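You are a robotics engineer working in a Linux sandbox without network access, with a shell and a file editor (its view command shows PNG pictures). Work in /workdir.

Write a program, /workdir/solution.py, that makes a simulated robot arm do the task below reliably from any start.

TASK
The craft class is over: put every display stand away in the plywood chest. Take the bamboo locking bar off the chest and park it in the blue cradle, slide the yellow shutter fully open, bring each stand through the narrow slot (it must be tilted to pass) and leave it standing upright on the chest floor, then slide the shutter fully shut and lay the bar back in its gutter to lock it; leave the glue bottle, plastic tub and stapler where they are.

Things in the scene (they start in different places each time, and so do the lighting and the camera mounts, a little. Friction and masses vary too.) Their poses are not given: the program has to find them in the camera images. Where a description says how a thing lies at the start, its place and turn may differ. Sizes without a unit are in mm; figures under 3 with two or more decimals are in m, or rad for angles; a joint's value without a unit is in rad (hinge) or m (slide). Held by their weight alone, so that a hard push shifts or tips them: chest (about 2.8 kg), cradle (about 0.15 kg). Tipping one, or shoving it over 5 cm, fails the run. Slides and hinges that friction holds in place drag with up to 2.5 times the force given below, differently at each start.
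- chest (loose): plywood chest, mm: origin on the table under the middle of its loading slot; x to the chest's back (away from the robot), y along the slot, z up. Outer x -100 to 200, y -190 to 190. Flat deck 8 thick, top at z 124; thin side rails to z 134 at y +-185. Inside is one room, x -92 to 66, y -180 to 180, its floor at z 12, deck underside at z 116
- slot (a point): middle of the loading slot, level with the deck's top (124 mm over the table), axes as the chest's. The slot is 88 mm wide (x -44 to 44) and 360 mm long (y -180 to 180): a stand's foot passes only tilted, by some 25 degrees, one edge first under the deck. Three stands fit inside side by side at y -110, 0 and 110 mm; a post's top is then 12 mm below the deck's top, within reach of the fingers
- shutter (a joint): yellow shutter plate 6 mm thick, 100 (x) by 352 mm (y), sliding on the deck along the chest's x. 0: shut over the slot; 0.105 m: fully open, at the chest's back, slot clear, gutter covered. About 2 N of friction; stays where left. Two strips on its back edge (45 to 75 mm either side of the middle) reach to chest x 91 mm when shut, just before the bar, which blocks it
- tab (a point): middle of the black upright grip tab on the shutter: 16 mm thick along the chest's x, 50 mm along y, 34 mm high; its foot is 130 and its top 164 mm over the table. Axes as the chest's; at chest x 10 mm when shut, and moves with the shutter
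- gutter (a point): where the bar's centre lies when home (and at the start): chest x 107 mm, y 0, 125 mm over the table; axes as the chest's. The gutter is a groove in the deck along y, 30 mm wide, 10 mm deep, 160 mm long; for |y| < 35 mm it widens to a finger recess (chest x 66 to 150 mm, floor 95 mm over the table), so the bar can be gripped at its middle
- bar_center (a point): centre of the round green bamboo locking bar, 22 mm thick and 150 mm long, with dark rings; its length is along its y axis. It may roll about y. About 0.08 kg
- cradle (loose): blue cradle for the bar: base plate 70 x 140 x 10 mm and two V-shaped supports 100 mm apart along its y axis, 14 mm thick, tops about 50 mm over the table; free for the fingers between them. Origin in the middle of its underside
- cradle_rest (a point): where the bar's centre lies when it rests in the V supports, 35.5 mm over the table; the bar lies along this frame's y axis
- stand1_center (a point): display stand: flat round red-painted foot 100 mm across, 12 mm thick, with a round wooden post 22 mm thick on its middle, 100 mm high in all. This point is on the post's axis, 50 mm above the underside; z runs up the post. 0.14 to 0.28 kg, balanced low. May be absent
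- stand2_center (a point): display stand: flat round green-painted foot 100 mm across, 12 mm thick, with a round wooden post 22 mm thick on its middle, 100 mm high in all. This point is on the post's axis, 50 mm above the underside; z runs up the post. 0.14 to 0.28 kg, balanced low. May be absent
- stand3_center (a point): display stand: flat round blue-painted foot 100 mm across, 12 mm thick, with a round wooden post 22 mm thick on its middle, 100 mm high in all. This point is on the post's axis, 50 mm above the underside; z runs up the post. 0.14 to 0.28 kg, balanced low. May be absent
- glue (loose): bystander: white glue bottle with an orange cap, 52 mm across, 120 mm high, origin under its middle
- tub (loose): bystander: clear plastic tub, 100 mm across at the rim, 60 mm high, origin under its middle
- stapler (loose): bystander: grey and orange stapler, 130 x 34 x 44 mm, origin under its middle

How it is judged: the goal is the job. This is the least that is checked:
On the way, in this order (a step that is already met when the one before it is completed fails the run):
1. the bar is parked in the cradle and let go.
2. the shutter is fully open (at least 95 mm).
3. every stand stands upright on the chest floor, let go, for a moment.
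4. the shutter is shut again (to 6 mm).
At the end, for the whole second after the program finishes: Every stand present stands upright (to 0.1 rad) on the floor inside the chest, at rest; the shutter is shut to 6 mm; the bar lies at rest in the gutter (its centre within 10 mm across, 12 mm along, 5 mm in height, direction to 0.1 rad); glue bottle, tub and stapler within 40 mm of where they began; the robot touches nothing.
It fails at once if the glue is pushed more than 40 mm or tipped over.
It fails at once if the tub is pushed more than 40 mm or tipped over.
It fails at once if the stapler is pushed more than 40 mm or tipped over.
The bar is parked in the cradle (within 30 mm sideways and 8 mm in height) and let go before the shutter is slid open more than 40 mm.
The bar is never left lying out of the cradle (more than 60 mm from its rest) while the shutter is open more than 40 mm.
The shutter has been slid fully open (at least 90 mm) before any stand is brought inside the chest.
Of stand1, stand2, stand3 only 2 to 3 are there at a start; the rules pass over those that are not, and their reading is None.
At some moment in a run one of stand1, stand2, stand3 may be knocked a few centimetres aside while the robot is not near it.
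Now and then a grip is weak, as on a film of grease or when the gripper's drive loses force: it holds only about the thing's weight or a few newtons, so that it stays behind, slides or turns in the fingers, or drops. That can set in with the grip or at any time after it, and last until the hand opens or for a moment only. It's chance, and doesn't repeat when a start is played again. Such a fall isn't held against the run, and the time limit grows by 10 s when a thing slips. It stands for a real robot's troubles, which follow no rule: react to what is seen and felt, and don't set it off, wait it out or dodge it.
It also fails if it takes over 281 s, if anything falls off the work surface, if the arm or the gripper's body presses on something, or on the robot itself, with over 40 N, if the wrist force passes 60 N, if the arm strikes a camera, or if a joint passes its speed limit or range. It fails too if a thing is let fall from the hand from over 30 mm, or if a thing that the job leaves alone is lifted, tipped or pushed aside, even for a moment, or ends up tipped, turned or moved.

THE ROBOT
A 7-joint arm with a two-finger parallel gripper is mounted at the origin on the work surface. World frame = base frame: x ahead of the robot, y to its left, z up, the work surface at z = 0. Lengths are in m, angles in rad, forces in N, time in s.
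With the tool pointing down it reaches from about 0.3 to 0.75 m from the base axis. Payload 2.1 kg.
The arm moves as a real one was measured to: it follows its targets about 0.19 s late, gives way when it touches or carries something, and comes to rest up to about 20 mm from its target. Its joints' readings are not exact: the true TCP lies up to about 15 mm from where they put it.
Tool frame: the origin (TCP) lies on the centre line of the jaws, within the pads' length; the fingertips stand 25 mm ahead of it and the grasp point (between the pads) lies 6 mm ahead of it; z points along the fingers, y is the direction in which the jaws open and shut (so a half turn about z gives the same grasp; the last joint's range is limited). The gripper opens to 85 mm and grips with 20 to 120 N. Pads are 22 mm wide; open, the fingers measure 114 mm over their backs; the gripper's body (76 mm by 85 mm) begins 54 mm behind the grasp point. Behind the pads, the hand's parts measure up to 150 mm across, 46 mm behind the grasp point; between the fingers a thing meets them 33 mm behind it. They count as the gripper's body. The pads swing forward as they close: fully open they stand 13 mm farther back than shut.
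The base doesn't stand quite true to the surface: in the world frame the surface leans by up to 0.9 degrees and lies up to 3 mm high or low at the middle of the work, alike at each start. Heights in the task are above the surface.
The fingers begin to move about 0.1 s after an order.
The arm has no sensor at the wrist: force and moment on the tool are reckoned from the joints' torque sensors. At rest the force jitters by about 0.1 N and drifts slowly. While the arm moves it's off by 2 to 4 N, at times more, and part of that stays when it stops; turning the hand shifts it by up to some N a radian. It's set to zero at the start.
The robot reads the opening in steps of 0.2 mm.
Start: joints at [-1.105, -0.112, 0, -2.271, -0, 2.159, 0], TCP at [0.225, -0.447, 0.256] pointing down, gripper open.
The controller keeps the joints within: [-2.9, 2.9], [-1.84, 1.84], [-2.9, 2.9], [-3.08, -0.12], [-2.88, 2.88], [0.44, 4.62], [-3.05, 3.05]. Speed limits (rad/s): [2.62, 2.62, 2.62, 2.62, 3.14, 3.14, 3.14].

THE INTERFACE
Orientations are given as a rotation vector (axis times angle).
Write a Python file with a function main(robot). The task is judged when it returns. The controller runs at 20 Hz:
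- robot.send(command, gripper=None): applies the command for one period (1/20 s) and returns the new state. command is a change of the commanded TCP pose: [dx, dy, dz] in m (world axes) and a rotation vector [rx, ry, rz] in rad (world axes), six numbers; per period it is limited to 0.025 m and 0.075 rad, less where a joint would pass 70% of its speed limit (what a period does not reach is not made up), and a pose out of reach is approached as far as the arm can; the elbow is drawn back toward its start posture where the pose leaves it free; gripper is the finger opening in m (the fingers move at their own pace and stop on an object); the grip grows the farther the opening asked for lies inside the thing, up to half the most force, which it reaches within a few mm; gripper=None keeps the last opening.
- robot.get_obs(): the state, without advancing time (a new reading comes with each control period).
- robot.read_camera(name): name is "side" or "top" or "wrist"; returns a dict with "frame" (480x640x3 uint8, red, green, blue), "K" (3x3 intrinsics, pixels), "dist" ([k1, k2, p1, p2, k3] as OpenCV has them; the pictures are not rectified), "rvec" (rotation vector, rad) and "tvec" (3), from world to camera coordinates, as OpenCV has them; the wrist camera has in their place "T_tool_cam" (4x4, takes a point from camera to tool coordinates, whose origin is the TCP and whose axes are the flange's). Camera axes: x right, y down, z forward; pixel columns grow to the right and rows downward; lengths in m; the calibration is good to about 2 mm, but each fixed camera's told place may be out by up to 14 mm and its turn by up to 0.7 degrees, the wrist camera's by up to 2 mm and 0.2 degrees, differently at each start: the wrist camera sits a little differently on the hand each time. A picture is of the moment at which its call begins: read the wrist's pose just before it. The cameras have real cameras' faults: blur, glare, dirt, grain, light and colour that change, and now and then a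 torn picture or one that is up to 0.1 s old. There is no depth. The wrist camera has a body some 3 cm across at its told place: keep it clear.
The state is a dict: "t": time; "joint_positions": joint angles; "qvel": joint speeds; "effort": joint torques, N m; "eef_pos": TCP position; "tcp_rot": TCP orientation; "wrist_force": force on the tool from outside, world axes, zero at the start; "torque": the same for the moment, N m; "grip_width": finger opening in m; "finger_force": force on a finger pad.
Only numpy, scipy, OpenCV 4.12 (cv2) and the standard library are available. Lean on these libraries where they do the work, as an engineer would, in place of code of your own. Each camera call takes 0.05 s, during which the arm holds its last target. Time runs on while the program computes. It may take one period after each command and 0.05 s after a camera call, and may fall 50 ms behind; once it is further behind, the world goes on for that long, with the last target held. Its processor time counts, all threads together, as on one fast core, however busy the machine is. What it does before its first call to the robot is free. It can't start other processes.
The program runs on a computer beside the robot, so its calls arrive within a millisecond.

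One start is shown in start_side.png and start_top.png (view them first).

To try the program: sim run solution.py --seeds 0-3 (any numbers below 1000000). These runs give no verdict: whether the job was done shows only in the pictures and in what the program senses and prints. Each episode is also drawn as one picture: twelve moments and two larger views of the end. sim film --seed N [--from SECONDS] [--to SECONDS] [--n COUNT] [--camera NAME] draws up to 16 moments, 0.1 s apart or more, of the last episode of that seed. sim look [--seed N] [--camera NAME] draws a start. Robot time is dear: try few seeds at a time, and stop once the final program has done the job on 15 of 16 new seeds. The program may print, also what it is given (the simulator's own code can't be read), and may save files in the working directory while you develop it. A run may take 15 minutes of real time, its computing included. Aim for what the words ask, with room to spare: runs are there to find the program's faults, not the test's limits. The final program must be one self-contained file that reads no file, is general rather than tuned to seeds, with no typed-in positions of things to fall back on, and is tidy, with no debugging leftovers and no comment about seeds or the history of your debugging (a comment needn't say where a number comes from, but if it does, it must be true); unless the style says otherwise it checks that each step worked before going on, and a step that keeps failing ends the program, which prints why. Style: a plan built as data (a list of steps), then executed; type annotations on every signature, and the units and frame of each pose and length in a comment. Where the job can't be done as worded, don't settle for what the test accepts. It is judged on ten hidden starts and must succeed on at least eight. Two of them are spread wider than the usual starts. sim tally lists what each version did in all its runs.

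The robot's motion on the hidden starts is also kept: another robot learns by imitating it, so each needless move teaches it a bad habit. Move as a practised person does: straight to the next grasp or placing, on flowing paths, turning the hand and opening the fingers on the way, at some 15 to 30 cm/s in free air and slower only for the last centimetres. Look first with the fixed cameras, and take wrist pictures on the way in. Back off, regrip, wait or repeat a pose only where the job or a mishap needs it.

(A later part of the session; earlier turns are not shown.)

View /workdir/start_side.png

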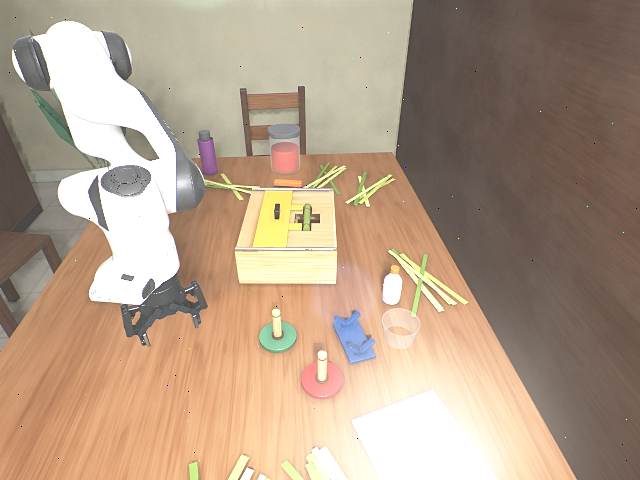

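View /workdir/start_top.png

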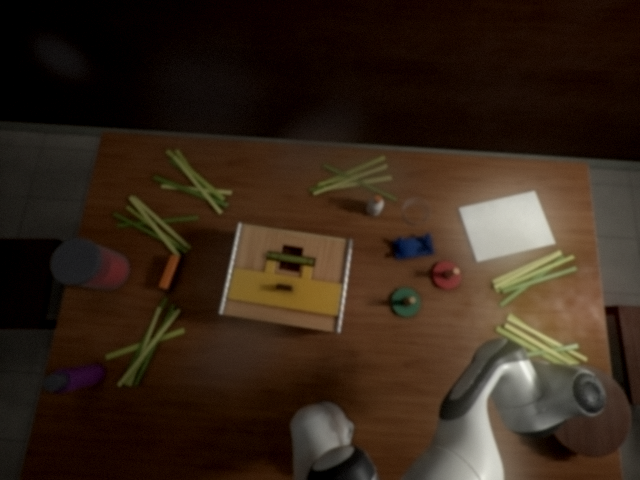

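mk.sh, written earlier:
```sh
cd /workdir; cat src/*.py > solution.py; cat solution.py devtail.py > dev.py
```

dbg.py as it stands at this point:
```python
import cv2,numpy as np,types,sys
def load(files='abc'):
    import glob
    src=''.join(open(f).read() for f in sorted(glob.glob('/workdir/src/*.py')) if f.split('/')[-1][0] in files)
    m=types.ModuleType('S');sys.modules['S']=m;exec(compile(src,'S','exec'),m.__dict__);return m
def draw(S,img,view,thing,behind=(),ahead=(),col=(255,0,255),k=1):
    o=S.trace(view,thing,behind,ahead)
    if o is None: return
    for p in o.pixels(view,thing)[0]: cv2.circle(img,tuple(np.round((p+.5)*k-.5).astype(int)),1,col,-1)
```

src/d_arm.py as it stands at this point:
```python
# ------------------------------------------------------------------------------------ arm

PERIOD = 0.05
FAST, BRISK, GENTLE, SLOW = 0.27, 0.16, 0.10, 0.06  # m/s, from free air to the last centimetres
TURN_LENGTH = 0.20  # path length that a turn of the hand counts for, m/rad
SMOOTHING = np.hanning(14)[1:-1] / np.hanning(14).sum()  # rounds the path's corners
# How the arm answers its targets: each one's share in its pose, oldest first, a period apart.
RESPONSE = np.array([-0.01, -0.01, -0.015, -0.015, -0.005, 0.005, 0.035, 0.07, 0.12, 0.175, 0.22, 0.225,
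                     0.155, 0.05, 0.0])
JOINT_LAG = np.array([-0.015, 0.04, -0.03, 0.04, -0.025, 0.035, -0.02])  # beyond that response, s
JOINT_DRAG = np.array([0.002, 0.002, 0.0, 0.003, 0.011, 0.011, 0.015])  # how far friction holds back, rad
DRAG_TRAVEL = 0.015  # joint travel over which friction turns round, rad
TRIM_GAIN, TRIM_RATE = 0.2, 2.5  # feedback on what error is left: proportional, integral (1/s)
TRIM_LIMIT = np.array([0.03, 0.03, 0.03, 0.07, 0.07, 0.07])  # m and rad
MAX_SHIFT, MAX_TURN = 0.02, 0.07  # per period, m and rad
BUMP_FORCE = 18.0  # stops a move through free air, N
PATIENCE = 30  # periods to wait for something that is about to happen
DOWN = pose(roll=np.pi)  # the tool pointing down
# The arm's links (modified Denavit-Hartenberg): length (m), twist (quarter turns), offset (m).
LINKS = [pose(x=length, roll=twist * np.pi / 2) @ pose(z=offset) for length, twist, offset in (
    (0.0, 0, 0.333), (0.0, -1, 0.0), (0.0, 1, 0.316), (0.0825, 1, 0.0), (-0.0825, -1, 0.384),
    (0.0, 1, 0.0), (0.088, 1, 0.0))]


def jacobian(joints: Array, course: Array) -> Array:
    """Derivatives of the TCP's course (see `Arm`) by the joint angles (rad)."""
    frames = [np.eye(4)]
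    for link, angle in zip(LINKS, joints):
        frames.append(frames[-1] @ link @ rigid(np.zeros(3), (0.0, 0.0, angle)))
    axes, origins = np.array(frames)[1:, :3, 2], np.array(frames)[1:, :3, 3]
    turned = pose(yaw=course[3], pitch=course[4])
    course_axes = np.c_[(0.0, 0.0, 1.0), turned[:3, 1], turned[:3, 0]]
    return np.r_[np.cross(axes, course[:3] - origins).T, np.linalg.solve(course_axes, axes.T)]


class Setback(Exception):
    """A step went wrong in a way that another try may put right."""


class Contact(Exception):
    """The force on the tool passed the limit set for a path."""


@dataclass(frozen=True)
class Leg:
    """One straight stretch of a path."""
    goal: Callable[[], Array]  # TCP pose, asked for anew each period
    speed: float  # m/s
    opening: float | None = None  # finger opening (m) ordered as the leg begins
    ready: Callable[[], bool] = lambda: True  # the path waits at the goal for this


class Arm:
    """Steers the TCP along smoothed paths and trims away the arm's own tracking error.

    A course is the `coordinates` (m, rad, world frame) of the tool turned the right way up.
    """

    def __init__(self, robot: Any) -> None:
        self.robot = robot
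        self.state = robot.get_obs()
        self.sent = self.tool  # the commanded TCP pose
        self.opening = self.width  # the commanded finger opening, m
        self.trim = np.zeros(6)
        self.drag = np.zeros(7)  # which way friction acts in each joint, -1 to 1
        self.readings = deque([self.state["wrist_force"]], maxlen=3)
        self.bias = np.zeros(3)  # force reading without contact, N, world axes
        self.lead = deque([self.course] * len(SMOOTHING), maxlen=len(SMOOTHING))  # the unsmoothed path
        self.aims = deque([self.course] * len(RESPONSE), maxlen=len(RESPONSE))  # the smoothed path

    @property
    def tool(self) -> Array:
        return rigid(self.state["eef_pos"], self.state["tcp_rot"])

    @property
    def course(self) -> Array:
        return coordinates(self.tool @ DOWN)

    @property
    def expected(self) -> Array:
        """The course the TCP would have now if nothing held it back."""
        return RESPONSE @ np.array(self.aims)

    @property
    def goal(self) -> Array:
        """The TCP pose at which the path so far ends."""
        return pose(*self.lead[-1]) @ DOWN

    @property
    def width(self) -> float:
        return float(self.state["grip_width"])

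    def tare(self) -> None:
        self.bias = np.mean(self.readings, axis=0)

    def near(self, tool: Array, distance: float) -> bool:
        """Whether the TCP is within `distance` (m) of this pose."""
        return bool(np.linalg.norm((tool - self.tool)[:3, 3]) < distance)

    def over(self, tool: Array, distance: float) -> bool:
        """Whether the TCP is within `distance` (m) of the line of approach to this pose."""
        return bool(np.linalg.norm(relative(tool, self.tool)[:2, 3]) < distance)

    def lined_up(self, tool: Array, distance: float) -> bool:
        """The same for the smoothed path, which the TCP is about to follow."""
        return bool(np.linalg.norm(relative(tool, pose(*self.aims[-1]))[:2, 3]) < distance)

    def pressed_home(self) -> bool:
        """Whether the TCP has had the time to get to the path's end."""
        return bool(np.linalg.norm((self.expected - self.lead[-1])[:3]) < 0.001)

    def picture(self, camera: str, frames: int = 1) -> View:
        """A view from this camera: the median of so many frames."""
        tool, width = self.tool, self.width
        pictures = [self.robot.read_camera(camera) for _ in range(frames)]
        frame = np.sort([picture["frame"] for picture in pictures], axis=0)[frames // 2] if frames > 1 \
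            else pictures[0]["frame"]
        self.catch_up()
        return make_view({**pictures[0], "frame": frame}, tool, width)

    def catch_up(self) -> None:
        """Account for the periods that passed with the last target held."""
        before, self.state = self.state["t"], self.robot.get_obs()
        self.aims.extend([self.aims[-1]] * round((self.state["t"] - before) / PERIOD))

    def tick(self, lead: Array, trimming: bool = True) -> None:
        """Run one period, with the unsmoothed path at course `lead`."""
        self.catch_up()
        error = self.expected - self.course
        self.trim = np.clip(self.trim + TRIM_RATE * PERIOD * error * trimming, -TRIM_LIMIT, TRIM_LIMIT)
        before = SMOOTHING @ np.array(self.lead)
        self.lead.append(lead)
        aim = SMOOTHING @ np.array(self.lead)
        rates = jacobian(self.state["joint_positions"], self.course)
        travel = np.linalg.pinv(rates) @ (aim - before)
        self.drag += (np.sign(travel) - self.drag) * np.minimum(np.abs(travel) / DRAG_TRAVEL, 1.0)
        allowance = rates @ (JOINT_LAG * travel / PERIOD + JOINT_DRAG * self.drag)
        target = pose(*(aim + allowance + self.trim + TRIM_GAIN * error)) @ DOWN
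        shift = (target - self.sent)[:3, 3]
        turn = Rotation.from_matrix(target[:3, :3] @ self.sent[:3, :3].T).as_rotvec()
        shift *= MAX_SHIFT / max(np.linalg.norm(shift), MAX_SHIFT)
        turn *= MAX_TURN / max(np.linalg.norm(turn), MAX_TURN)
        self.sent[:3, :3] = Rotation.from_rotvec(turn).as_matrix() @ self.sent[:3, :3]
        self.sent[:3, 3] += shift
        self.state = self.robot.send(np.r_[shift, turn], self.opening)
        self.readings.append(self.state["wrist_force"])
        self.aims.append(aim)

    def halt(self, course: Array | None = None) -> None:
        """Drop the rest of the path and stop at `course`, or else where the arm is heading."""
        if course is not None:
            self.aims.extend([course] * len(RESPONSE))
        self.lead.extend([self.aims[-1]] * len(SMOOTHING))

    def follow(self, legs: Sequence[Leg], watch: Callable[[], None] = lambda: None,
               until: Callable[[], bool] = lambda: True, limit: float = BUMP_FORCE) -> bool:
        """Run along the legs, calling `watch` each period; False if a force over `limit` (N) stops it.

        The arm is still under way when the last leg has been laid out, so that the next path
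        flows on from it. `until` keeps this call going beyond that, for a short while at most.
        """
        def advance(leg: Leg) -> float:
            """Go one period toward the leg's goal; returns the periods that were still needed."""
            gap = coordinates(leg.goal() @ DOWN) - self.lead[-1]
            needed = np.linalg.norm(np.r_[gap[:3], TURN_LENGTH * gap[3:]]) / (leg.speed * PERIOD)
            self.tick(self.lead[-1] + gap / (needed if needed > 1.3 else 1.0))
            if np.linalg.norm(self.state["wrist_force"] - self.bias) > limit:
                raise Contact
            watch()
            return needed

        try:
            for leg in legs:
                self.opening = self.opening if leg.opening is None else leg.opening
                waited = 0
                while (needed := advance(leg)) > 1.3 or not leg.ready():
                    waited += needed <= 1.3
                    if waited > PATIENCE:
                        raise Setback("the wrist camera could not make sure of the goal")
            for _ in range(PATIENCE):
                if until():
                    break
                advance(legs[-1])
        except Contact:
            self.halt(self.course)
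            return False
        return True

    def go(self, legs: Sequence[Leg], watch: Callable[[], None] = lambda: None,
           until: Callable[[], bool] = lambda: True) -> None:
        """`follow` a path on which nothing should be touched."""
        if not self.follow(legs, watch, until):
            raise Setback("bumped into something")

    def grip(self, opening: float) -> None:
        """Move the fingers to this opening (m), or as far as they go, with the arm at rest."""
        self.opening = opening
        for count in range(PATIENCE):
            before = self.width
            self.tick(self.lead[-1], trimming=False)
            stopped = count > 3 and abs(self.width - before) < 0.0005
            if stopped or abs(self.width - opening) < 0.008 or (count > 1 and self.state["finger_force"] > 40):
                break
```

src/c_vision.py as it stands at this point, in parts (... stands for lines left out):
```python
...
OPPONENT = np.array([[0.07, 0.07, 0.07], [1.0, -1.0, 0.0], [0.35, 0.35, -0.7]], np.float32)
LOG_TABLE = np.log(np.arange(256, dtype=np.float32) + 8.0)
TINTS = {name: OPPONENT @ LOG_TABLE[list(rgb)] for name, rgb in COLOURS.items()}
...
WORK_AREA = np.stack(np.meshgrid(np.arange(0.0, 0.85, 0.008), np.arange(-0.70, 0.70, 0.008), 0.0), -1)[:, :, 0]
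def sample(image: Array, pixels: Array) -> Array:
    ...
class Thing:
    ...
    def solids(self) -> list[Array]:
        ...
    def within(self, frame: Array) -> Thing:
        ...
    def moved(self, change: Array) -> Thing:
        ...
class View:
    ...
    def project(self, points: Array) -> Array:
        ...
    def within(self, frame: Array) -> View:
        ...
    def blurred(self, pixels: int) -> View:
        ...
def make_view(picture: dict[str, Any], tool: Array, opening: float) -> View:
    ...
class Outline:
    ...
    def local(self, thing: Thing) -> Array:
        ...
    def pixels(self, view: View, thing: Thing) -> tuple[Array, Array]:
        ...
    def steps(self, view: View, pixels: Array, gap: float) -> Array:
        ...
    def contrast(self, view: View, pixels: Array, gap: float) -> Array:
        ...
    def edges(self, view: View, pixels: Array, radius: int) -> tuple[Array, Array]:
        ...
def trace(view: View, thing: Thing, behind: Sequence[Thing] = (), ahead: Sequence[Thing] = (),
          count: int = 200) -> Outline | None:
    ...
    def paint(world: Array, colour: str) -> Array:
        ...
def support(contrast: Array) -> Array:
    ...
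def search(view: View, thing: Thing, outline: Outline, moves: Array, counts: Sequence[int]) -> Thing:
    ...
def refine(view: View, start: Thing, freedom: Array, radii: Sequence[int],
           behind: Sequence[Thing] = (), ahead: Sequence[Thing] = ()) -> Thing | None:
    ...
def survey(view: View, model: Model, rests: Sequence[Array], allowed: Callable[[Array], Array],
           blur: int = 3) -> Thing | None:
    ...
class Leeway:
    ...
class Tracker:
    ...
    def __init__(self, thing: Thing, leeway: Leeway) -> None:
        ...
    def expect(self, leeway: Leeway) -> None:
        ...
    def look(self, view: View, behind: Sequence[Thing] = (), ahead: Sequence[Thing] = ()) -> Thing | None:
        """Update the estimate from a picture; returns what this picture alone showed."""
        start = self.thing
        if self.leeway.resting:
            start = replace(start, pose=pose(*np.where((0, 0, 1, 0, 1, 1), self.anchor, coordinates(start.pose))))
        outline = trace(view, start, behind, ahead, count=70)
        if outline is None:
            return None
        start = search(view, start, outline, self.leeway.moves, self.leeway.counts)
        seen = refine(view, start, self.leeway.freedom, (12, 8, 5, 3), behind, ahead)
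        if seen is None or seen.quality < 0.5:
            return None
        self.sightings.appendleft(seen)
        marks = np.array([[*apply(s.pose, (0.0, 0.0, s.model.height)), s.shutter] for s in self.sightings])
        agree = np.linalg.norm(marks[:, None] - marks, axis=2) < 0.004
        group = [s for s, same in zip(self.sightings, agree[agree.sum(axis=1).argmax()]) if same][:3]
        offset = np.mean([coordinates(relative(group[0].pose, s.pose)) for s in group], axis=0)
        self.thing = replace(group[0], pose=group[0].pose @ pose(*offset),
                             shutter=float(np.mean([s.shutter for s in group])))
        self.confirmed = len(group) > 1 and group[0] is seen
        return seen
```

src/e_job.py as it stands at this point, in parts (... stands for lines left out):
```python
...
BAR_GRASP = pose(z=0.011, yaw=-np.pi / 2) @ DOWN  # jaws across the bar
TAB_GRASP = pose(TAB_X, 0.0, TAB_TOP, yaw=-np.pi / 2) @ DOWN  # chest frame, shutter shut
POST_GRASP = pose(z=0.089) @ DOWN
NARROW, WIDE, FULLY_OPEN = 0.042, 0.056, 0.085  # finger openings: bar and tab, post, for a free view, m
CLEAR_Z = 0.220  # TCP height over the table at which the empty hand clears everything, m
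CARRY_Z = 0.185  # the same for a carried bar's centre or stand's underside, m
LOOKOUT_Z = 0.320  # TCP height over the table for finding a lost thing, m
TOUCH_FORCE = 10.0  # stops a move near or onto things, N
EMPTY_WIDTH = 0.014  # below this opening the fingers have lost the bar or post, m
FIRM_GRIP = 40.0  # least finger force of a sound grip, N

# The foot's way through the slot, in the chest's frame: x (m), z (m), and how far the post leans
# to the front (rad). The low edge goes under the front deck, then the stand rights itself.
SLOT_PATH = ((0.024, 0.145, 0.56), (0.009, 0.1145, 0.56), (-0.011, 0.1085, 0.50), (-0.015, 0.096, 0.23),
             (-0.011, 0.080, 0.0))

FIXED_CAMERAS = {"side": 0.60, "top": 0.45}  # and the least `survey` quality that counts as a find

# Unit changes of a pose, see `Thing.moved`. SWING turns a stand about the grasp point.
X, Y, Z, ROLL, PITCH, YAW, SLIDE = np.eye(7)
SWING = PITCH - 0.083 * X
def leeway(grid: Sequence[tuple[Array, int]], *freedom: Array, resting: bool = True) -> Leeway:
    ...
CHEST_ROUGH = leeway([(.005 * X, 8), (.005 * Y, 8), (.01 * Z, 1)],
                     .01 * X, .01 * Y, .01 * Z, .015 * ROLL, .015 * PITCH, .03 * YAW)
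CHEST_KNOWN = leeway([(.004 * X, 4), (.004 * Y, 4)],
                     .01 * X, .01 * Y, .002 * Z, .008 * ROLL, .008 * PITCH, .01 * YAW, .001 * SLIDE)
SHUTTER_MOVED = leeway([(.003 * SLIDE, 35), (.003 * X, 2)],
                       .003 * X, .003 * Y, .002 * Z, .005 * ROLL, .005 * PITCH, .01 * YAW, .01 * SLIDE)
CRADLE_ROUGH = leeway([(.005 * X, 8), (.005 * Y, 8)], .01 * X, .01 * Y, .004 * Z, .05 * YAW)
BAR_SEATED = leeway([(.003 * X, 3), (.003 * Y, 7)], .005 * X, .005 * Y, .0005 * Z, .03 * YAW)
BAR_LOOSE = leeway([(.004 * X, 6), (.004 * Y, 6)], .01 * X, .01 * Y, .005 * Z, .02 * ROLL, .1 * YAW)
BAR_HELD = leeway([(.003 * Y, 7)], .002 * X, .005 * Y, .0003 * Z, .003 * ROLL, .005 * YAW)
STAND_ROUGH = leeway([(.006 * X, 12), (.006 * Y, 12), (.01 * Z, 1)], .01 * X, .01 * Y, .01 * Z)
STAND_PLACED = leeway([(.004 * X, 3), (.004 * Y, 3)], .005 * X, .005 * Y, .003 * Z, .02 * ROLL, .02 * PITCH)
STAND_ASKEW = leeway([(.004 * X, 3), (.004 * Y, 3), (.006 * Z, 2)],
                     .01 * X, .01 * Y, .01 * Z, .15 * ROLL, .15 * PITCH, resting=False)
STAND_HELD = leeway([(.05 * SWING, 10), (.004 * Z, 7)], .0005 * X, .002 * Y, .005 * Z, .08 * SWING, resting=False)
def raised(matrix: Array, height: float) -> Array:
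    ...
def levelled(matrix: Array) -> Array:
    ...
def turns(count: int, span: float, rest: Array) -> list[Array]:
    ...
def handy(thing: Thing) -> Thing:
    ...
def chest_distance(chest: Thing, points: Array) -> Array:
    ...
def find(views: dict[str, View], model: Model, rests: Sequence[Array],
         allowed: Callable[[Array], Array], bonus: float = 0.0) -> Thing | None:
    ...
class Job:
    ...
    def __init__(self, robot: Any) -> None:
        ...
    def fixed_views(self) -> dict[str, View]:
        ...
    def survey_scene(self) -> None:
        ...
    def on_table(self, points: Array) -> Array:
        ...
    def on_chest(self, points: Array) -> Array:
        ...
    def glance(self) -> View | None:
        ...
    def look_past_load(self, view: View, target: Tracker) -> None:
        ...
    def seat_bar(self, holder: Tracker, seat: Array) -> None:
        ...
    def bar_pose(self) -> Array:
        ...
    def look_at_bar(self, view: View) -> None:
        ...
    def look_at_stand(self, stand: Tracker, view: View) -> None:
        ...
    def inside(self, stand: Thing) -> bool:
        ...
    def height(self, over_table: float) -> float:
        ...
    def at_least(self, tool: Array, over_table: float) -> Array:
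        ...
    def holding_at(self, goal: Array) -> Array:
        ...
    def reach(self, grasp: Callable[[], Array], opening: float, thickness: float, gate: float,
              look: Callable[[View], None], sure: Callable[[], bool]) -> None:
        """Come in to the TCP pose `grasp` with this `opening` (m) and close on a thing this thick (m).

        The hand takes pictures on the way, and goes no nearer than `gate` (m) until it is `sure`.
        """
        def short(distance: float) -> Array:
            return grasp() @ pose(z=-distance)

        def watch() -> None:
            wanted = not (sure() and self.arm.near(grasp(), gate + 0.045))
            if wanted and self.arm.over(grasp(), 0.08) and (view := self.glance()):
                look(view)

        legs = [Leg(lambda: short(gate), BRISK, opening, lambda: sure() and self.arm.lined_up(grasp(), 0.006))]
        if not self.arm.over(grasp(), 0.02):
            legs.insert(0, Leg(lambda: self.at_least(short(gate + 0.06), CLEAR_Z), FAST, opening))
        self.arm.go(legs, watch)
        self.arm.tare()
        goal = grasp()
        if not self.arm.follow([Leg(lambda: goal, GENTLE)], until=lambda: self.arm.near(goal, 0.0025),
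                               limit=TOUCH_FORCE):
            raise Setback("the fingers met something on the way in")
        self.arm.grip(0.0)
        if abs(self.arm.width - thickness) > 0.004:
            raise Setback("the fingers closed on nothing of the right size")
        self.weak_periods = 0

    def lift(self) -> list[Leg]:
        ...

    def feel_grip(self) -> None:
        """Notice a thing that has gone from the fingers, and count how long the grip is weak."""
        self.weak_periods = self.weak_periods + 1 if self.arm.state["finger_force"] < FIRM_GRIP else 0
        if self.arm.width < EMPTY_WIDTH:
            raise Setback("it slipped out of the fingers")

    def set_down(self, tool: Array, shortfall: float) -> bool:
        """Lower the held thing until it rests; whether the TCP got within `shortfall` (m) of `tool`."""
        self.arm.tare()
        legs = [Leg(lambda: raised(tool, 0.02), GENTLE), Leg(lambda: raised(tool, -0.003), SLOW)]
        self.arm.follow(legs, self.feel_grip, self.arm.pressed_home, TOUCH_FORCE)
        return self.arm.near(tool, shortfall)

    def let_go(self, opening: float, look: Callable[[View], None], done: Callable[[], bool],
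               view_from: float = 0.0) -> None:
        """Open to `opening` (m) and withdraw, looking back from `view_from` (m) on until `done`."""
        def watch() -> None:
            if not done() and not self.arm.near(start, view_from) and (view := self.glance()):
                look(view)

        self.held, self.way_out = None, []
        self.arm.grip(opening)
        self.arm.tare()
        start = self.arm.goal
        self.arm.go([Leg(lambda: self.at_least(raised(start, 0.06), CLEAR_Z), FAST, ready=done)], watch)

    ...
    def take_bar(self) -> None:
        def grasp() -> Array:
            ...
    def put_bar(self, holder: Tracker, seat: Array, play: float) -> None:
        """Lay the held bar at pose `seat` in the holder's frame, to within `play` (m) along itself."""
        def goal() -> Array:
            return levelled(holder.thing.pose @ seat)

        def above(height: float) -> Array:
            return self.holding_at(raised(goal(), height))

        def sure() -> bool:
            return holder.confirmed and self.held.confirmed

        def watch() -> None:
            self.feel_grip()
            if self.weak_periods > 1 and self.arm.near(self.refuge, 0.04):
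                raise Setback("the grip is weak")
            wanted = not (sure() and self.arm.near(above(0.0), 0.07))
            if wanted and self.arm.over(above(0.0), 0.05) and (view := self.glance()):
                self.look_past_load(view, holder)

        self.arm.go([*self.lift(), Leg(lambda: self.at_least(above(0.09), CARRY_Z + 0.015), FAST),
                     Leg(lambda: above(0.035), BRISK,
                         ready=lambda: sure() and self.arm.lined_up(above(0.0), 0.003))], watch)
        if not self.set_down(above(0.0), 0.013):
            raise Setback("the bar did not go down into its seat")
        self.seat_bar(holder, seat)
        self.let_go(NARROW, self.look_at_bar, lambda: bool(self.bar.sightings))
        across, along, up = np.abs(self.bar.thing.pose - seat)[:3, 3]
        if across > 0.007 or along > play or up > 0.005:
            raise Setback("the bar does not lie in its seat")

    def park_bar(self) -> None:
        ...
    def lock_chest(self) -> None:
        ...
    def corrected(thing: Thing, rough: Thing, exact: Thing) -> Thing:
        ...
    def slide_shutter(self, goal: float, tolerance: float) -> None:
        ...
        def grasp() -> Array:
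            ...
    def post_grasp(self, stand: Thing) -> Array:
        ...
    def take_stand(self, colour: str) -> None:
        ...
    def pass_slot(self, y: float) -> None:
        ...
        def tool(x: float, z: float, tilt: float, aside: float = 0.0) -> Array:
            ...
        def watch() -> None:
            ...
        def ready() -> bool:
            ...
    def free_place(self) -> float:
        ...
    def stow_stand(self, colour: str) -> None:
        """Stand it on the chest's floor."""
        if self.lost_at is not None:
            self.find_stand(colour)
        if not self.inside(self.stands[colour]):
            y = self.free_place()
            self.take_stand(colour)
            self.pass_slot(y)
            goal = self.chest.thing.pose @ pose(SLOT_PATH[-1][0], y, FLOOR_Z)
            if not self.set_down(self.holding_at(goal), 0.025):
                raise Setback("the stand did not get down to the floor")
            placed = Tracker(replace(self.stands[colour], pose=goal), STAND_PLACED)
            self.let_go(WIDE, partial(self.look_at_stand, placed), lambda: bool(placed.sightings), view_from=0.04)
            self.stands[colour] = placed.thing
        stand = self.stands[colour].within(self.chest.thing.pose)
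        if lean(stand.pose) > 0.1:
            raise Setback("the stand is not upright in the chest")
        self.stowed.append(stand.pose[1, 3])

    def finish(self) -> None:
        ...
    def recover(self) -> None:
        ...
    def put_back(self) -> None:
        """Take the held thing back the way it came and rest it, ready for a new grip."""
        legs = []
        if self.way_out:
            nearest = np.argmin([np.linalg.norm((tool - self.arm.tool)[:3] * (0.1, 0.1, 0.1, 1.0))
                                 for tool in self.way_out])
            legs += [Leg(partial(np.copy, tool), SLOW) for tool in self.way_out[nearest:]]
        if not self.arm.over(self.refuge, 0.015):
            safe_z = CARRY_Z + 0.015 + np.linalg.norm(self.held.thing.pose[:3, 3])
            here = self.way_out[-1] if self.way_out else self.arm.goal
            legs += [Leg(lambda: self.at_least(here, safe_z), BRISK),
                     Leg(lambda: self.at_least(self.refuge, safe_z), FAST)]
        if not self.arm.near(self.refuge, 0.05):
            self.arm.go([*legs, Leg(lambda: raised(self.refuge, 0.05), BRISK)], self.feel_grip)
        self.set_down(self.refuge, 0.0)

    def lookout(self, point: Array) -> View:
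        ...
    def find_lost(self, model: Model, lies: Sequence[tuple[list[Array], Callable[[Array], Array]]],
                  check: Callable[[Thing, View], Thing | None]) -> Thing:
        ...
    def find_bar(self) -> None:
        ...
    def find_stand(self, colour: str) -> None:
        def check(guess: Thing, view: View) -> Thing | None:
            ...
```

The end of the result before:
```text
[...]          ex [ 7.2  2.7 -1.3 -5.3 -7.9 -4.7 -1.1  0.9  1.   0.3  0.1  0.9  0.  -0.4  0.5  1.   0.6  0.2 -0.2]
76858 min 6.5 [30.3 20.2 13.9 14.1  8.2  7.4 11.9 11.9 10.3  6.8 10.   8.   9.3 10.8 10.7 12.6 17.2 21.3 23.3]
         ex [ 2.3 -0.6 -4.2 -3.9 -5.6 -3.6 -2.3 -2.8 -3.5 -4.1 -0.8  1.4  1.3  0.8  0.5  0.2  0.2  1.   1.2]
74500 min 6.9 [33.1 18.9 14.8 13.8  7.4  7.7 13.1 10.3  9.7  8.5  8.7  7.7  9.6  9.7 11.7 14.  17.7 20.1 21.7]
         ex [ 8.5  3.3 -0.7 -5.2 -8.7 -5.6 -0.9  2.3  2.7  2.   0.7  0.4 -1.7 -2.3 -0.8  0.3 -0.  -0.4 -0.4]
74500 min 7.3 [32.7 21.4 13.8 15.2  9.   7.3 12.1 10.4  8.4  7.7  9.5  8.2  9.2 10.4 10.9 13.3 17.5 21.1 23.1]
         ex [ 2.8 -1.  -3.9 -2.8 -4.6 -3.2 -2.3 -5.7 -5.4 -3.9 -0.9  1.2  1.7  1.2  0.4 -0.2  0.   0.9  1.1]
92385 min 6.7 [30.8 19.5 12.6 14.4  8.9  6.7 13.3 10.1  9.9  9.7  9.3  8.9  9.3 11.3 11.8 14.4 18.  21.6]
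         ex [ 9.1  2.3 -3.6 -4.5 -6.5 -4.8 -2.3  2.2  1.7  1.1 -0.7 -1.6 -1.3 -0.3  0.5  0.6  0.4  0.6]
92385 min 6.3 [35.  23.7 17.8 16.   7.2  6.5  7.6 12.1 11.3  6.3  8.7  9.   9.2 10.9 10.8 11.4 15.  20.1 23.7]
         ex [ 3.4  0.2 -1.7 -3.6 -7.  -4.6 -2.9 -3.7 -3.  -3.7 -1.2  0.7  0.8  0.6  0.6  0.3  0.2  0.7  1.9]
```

```bash
cd /workdir; cat > ed.py <<'E'
class Ed:
    def __init__(s,f): s.f='/workdir/src/'+f;s.s=open(s.f).read()
    def __call__(s,a,b):
        assert s.s.count(a)==1,(s.s.count(a),a);s.s=s.s.replace(a,b);open(s.f,'w').write(s.s)
    def span(s,a,b,c):
        i=s.s.index(a);j=s.s.index(b,i) if b else len(s.s);s.s=s.s[:i]+c+s.s[j:];open(s.f,'w').write(s.s)
E
python3 - <<'E'
from ed import Ed
r=Ed('d_arm.py')
r("self.bias = np.mean(self.readings, axis=0)","self.bias = np.median(self.readings, axis=0)")
r('np.linalg.norm(self.state["wrist_force"] - self.bias) > limit','np.linalg.norm(np.median(self.readings, axis=0) - self.bias) > limit')
r=Ed('c_vision.py')
r("if same][:3]","if same][:2]")
r=Ed('e_job.py')
r("(0.024, 0.145, 0.56), (0.009, 0.1145, 0.56)","(0.029, 0.145, 0.56), (0.012, 0.116, 0.56)")
r('''        legs = [Leg(lambda: short(gate), BRISK, opening, lambda: sure() and self.arm.lined_up(grasp(), 0.006))]
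        if not self.arm.over(grasp(), 0.02):
            legs.insert(0, Leg(lambda: self.at_least(short(gate + 0.06), CLEAR_Z), FAST, opening))
        self.arm.go(legs, watch)
''','''        legs = []
        if self.arm.over(grasp(), 0.012):
            gate = float(np.clip(-relative(grasp(), self.arm.goal)[2, 3], 0.0, gate))
        else:
            legs.append(Leg(lambda: self.at_least(short(gate + 0.06), CLEAR_Z), FAST, opening))
        legs.append(Leg(lambda: short(gate), BRISK, opening, lambda: sure() and self.arm.lined_up(grasp(), 0.006)))
        self.arm.go(legs, watch)
''')
r.span("    def set_down","    def let_go",'''    def set_down(self, tool: Callable[[], Array], watch: Callable[[], None]) -> float:
        """Lower the held thing until it rests, with the TCP at about pose `tool`; returns the miss (m)."""
        slow_from = float(np.clip((self.arm.goal - tool())[2, 3], 0.0, 0.02))
        self.arm.tare()
        self.arm.follow([Leg(lambda: raised(tool(), slow_from), GENTLE), Leg(lambda: raised(tool(), -0.002), SLOW)],
                        watch, self.arm.pressed_home, TOUCH_FORCE)
        return float(np.linalg.norm((self.arm.tool - tool())[:3, 3]))

''')
r("if not self.set_down(above(0.0), 0.013):","if self.set_down(partial(above, 0.0), watch) > 0.013:")
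r("self.arm.near(above(0.0), 0.07))","self.arm.near(above(0.0), 0.03))")
r("if not self.set_down(self.holding_at(goal), 0.025):","if self.set_down(partial(self.holding_at, goal), self.feel_grip) > 0.025:")
r("self.set_down(self.refuge, 0.0)","self.set_down(lambda: self.refuge, self.feel_grip)")
r("if self.weak_periods > 1 and self.arm.near(self.refuge, 0.04):","if self.weak_periods > 2 and lifting():")
r('''        def sure() -> bool:
            return holder.confirmed and self.held.confirmed
''','''        def sure() -> bool:
            return holder.confirmed and self.held.confirmed

        def lifting() -> bool:
            return self.arm.near(self.refuge, 0.04) and not self.held.sightings
''')
E
cat > fault.py <<'E'
# usage: python3 fault.py out.py "[('bar',lambda c,h:...),...]"   c: object pos in chest frame (mm), tilt deg
import sys
open(sys.argv[1],'w').write(open('dev.py').read()+'''
FAULTS=%s
_J=[];_ji=Job.__init__
def ji(s,r): _ji(s,r);_J.append(s)
Job.__init__=ji
_send=_R.send;_left=[0,0]
def send(s,c,g=None):
    j=_J[0]
    if FAULTS and j.held is not None and _left[0]==0 and j.arm.width>.015:
        f=FAULTS[0];o=relative(j.chest.thing.pose,j.arm.tool@j.held.thing.pose)
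        if (j.held.thing.model is BAR)==(f[0]=='bar') and f[1](*o[:3,3]*1e3,np.degrees(lean(o))):
            FAULTS.pop(0);_left[:]=f[2:] or (5,.028);print('FAULT',f[0],(o[:3,3]*1e3).round(),round(np.degrees(lean(o))))
    if _left[0]: _left[0]-=1;g=_left[1]
    return _send(s,c,g)
_R.send=send
_fl=Job.find_lost
def fl(s,*a):
    r=_fl(s,*a);print('found',(coordinates(relative(s.chest.thing.pose,r.pose))*[1e3,1e3,1e3,57,57,57]).round(),round(r.quality,2),len(REC['pics'])-1);return r
Job.find_lost=fl
'''%sys.argv[2])
E
sed -i 's/        self.weak_periods = self.weak_periods + 1 if/        self.weak_periods = self.weak_periods + 1 if/' src/e_job.py
sh mk.sh
python3 fault.py f1.py "[('bar',lambda x,y,z,t:y<-60),('s',lambda x,y,z,t:z>150),('s',lambda x,y,z,t:y>-130),('s',lambda x,y,z,t:t>25)]"
python3 fault.py f2.py "[('bar',lambda x,y,z,t:y<-200),('s',lambda x,y,z,t:t>10),('s',lambda x,y,z,t:z<118 and t>20),('s',lambda x,y,z,t:y>-230 and z>150)]"
sim run f1.py --seeds 9; sim run f2.py --seeds 10
```

```text
seed 9: ran (53.49 s, 0.64 s of it while the program computed)
  peaks (forces smoothed over 0.04 s; joint_speed as a share of its limit): {'wrist_N': 7.7, 'joint_speed': 0.56}
  printed:
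    [6.5] FAULT bar [111. -71. 186.] 2
    [7.0] Trying to park the bar in the cradle: it slipped out of the fingers.
    [8.5] found [ 112. -141.  123.   -2.    2.    0.] 0.96 8
    [26.1] Trying to stow the red stand: the grip is weak.
    [29.3] FAULT s [ -28. -492.  152.] 2
    [29.6] Trying to stow the red stand: the grip is weak.
    [31.3] found [  -1. -443.   -5.   -3.    0.   -1.] 0.97 30
    [36.5] FAULT s [  -1. -119.  185.] 0
    [36.8] Trying to stow the red stand: the grip is weak.
    [38.5] found [ -9. -49.  86.   0.  49.   0.] 0.9 37
    [42.3] FAULT s [ -6. -54.  76.] 42
    [42.6] Trying to stow the red stand: the grip is weak.
    [51.8] Trying to stow the red stand: the wrist camera could not make sure of the goal.
    [52.2] Stopping: could not stow the red stand in 5 tries.
    rec 82588
seed 9 drawn, picture: /workdir/pics/film_27_9.png
1 run
seed 10: ran (22.73 s, 2.73 s of it while the program computed)
  peaks (forces smoothed over 0.04 s; joint_speed as a share of its limit): {'wrist_N': 3.44, 'joint_speed': 0.35}
  printed:
    [5.9] Trying to park the bar in the cradle: the grip is weak.
    [10.4] FAULT bar [ 106. -203.  182.] 3
    [10.9] Trying to park the bar in the cradle: it slipped out of the fingers.
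    [14.4] Trying to park the bar in the cradle: it is nowhere to be seen.
    [17.9] Trying to park the bar in the cradle: it is nowhere to be seen.
    [20.4] Trying to park the bar in the cradle: it is nowhere to be seen.
    [21.4] Stopping: could not park the bar in the cradle in 5 tries.
    rec 34407
seed 10 drawn, picture: /workdir/pics/film_28_10.png
1 run
```

View /workdir/pics/film_28_10.png

```bash
cd /workdir; sim film --seed 9 --from 36 --to 52 --n 16 --camera side; python3 rep.py 82588 pics 8,30,37,39,42,46; python3 rep.py 82588 looks 42 52 | head; python3 rep.py 82588 ev
```

View /workdir/pics/w.png

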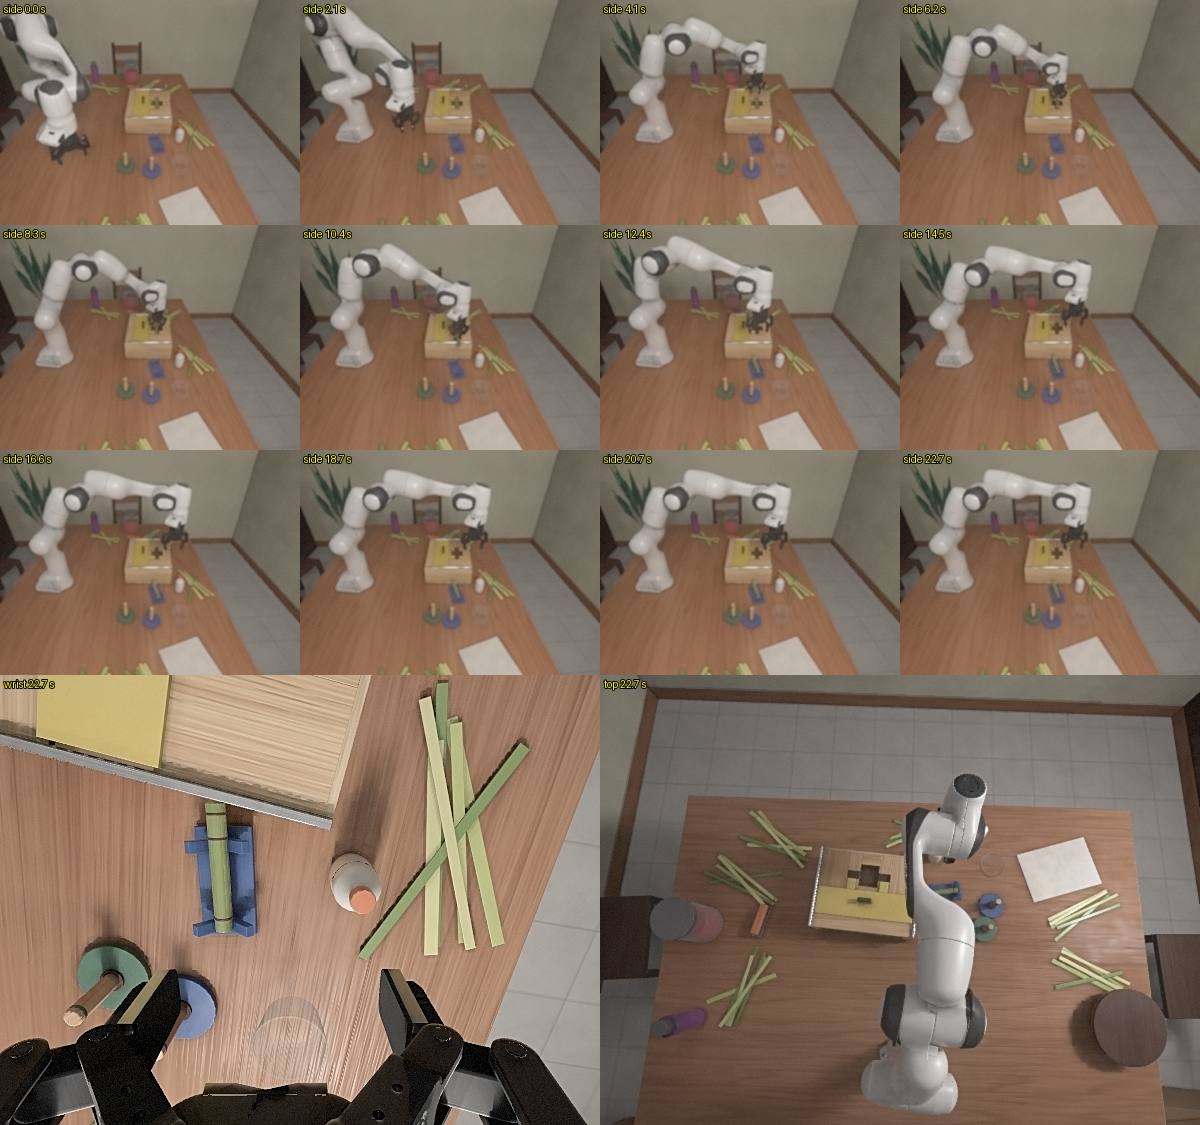

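```text
picture: /workdir/pics/part_0_9.png
40 49.39 wrist [580.3  92.2 202.6] red [455.1 149.2  90.5   4.5  41.7  -0.3] 0.0 q 0.05
41 49.59 wrist [586.9 124.5 201.7] red [453.9 146.   79.1   4.4  41.8   0.2] 0.0 q 0.12
42 49.79 wrist [593.9 139.2 200.3] red [452.9 145.2  80.7   4.5  43.3  -1.5] 0.0 q 0.06
43 49.99 wrist [597.8 153.6 202.9] red [449.9 161.4  77.7   4.5  43.6  -1.7] 0.0 q 0.07
44 50.19 wrist [591.9 163.8 195.5] red [447.5 161.4  74.    4.4  44.3   0.6] 0.0 q 0.11
45 50.39 wrist [579.8 165.  191. ] red [448.6 170.   90.8   4.4  41.9   0.1] 0.0 q 0.04
46 50.59 wrist [568.5 163.6 191.3] red [450.9 167.6  90.9   4.5  41.3  -1.3] 0.0 q 0.01
47 50.79 wrist [562.6 163.1 189.3] red [450.3 152.1  74.    4.5  39.5  -0.6] 0.0 q 0.08
48 50.99 wrist [560.7 163.3 187.4] red [447.9 142.5  89.2   4.6  41.7  -2.2] 0.0 q 0.05
49 51.19 wrist [560.6 163.4 187.2] red [449.4 168.3  75.    4.5  39.9  -0.5] 0.0 q 0.07
[(0.3, 'take_bar'), (0.3, 'reach'), (5.4, 'put_bar'), (7.0, 'recover'), (8.6, 'take_bar'), (8.6, 'reach'), (11.1, 'put_bar'), (13.5, 'set_down'), (14.7, 'let_go'), (15.7, 'slide_shutter'), (15.7, 'reach'), (20.7, 'let_go'), (21.2, 'stow_stand'), (21.2, 'take_stand'), (21.2, 'reach'), (25.7, 'pass_slot'), (26.1, 'recover'), (26.1, 'set_down'), (27.2, 'stow_stand'), (27.2, 'take_stand'), (27.2, 'reach'), (28.3, 'pass_slot'), (29.6, 'recover'), (30.4, 'stow_stand'), (31.3, 'take_stand'), (31.3, 'reach'), (34.1, 'pass_slot'), (36.8, 'recover'), (37.6, 'stow_stand'), (38.6, 'take_stand'), (38.6, 'reach'), (42.3, 'pass_slot'), (42.6, 'recover'), (46.0, 'set_down'), (47.5, 'stow_stand'), (47.5, 'take_stand'), (47.5, 'reach'), (51.8, 'recover')]
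```

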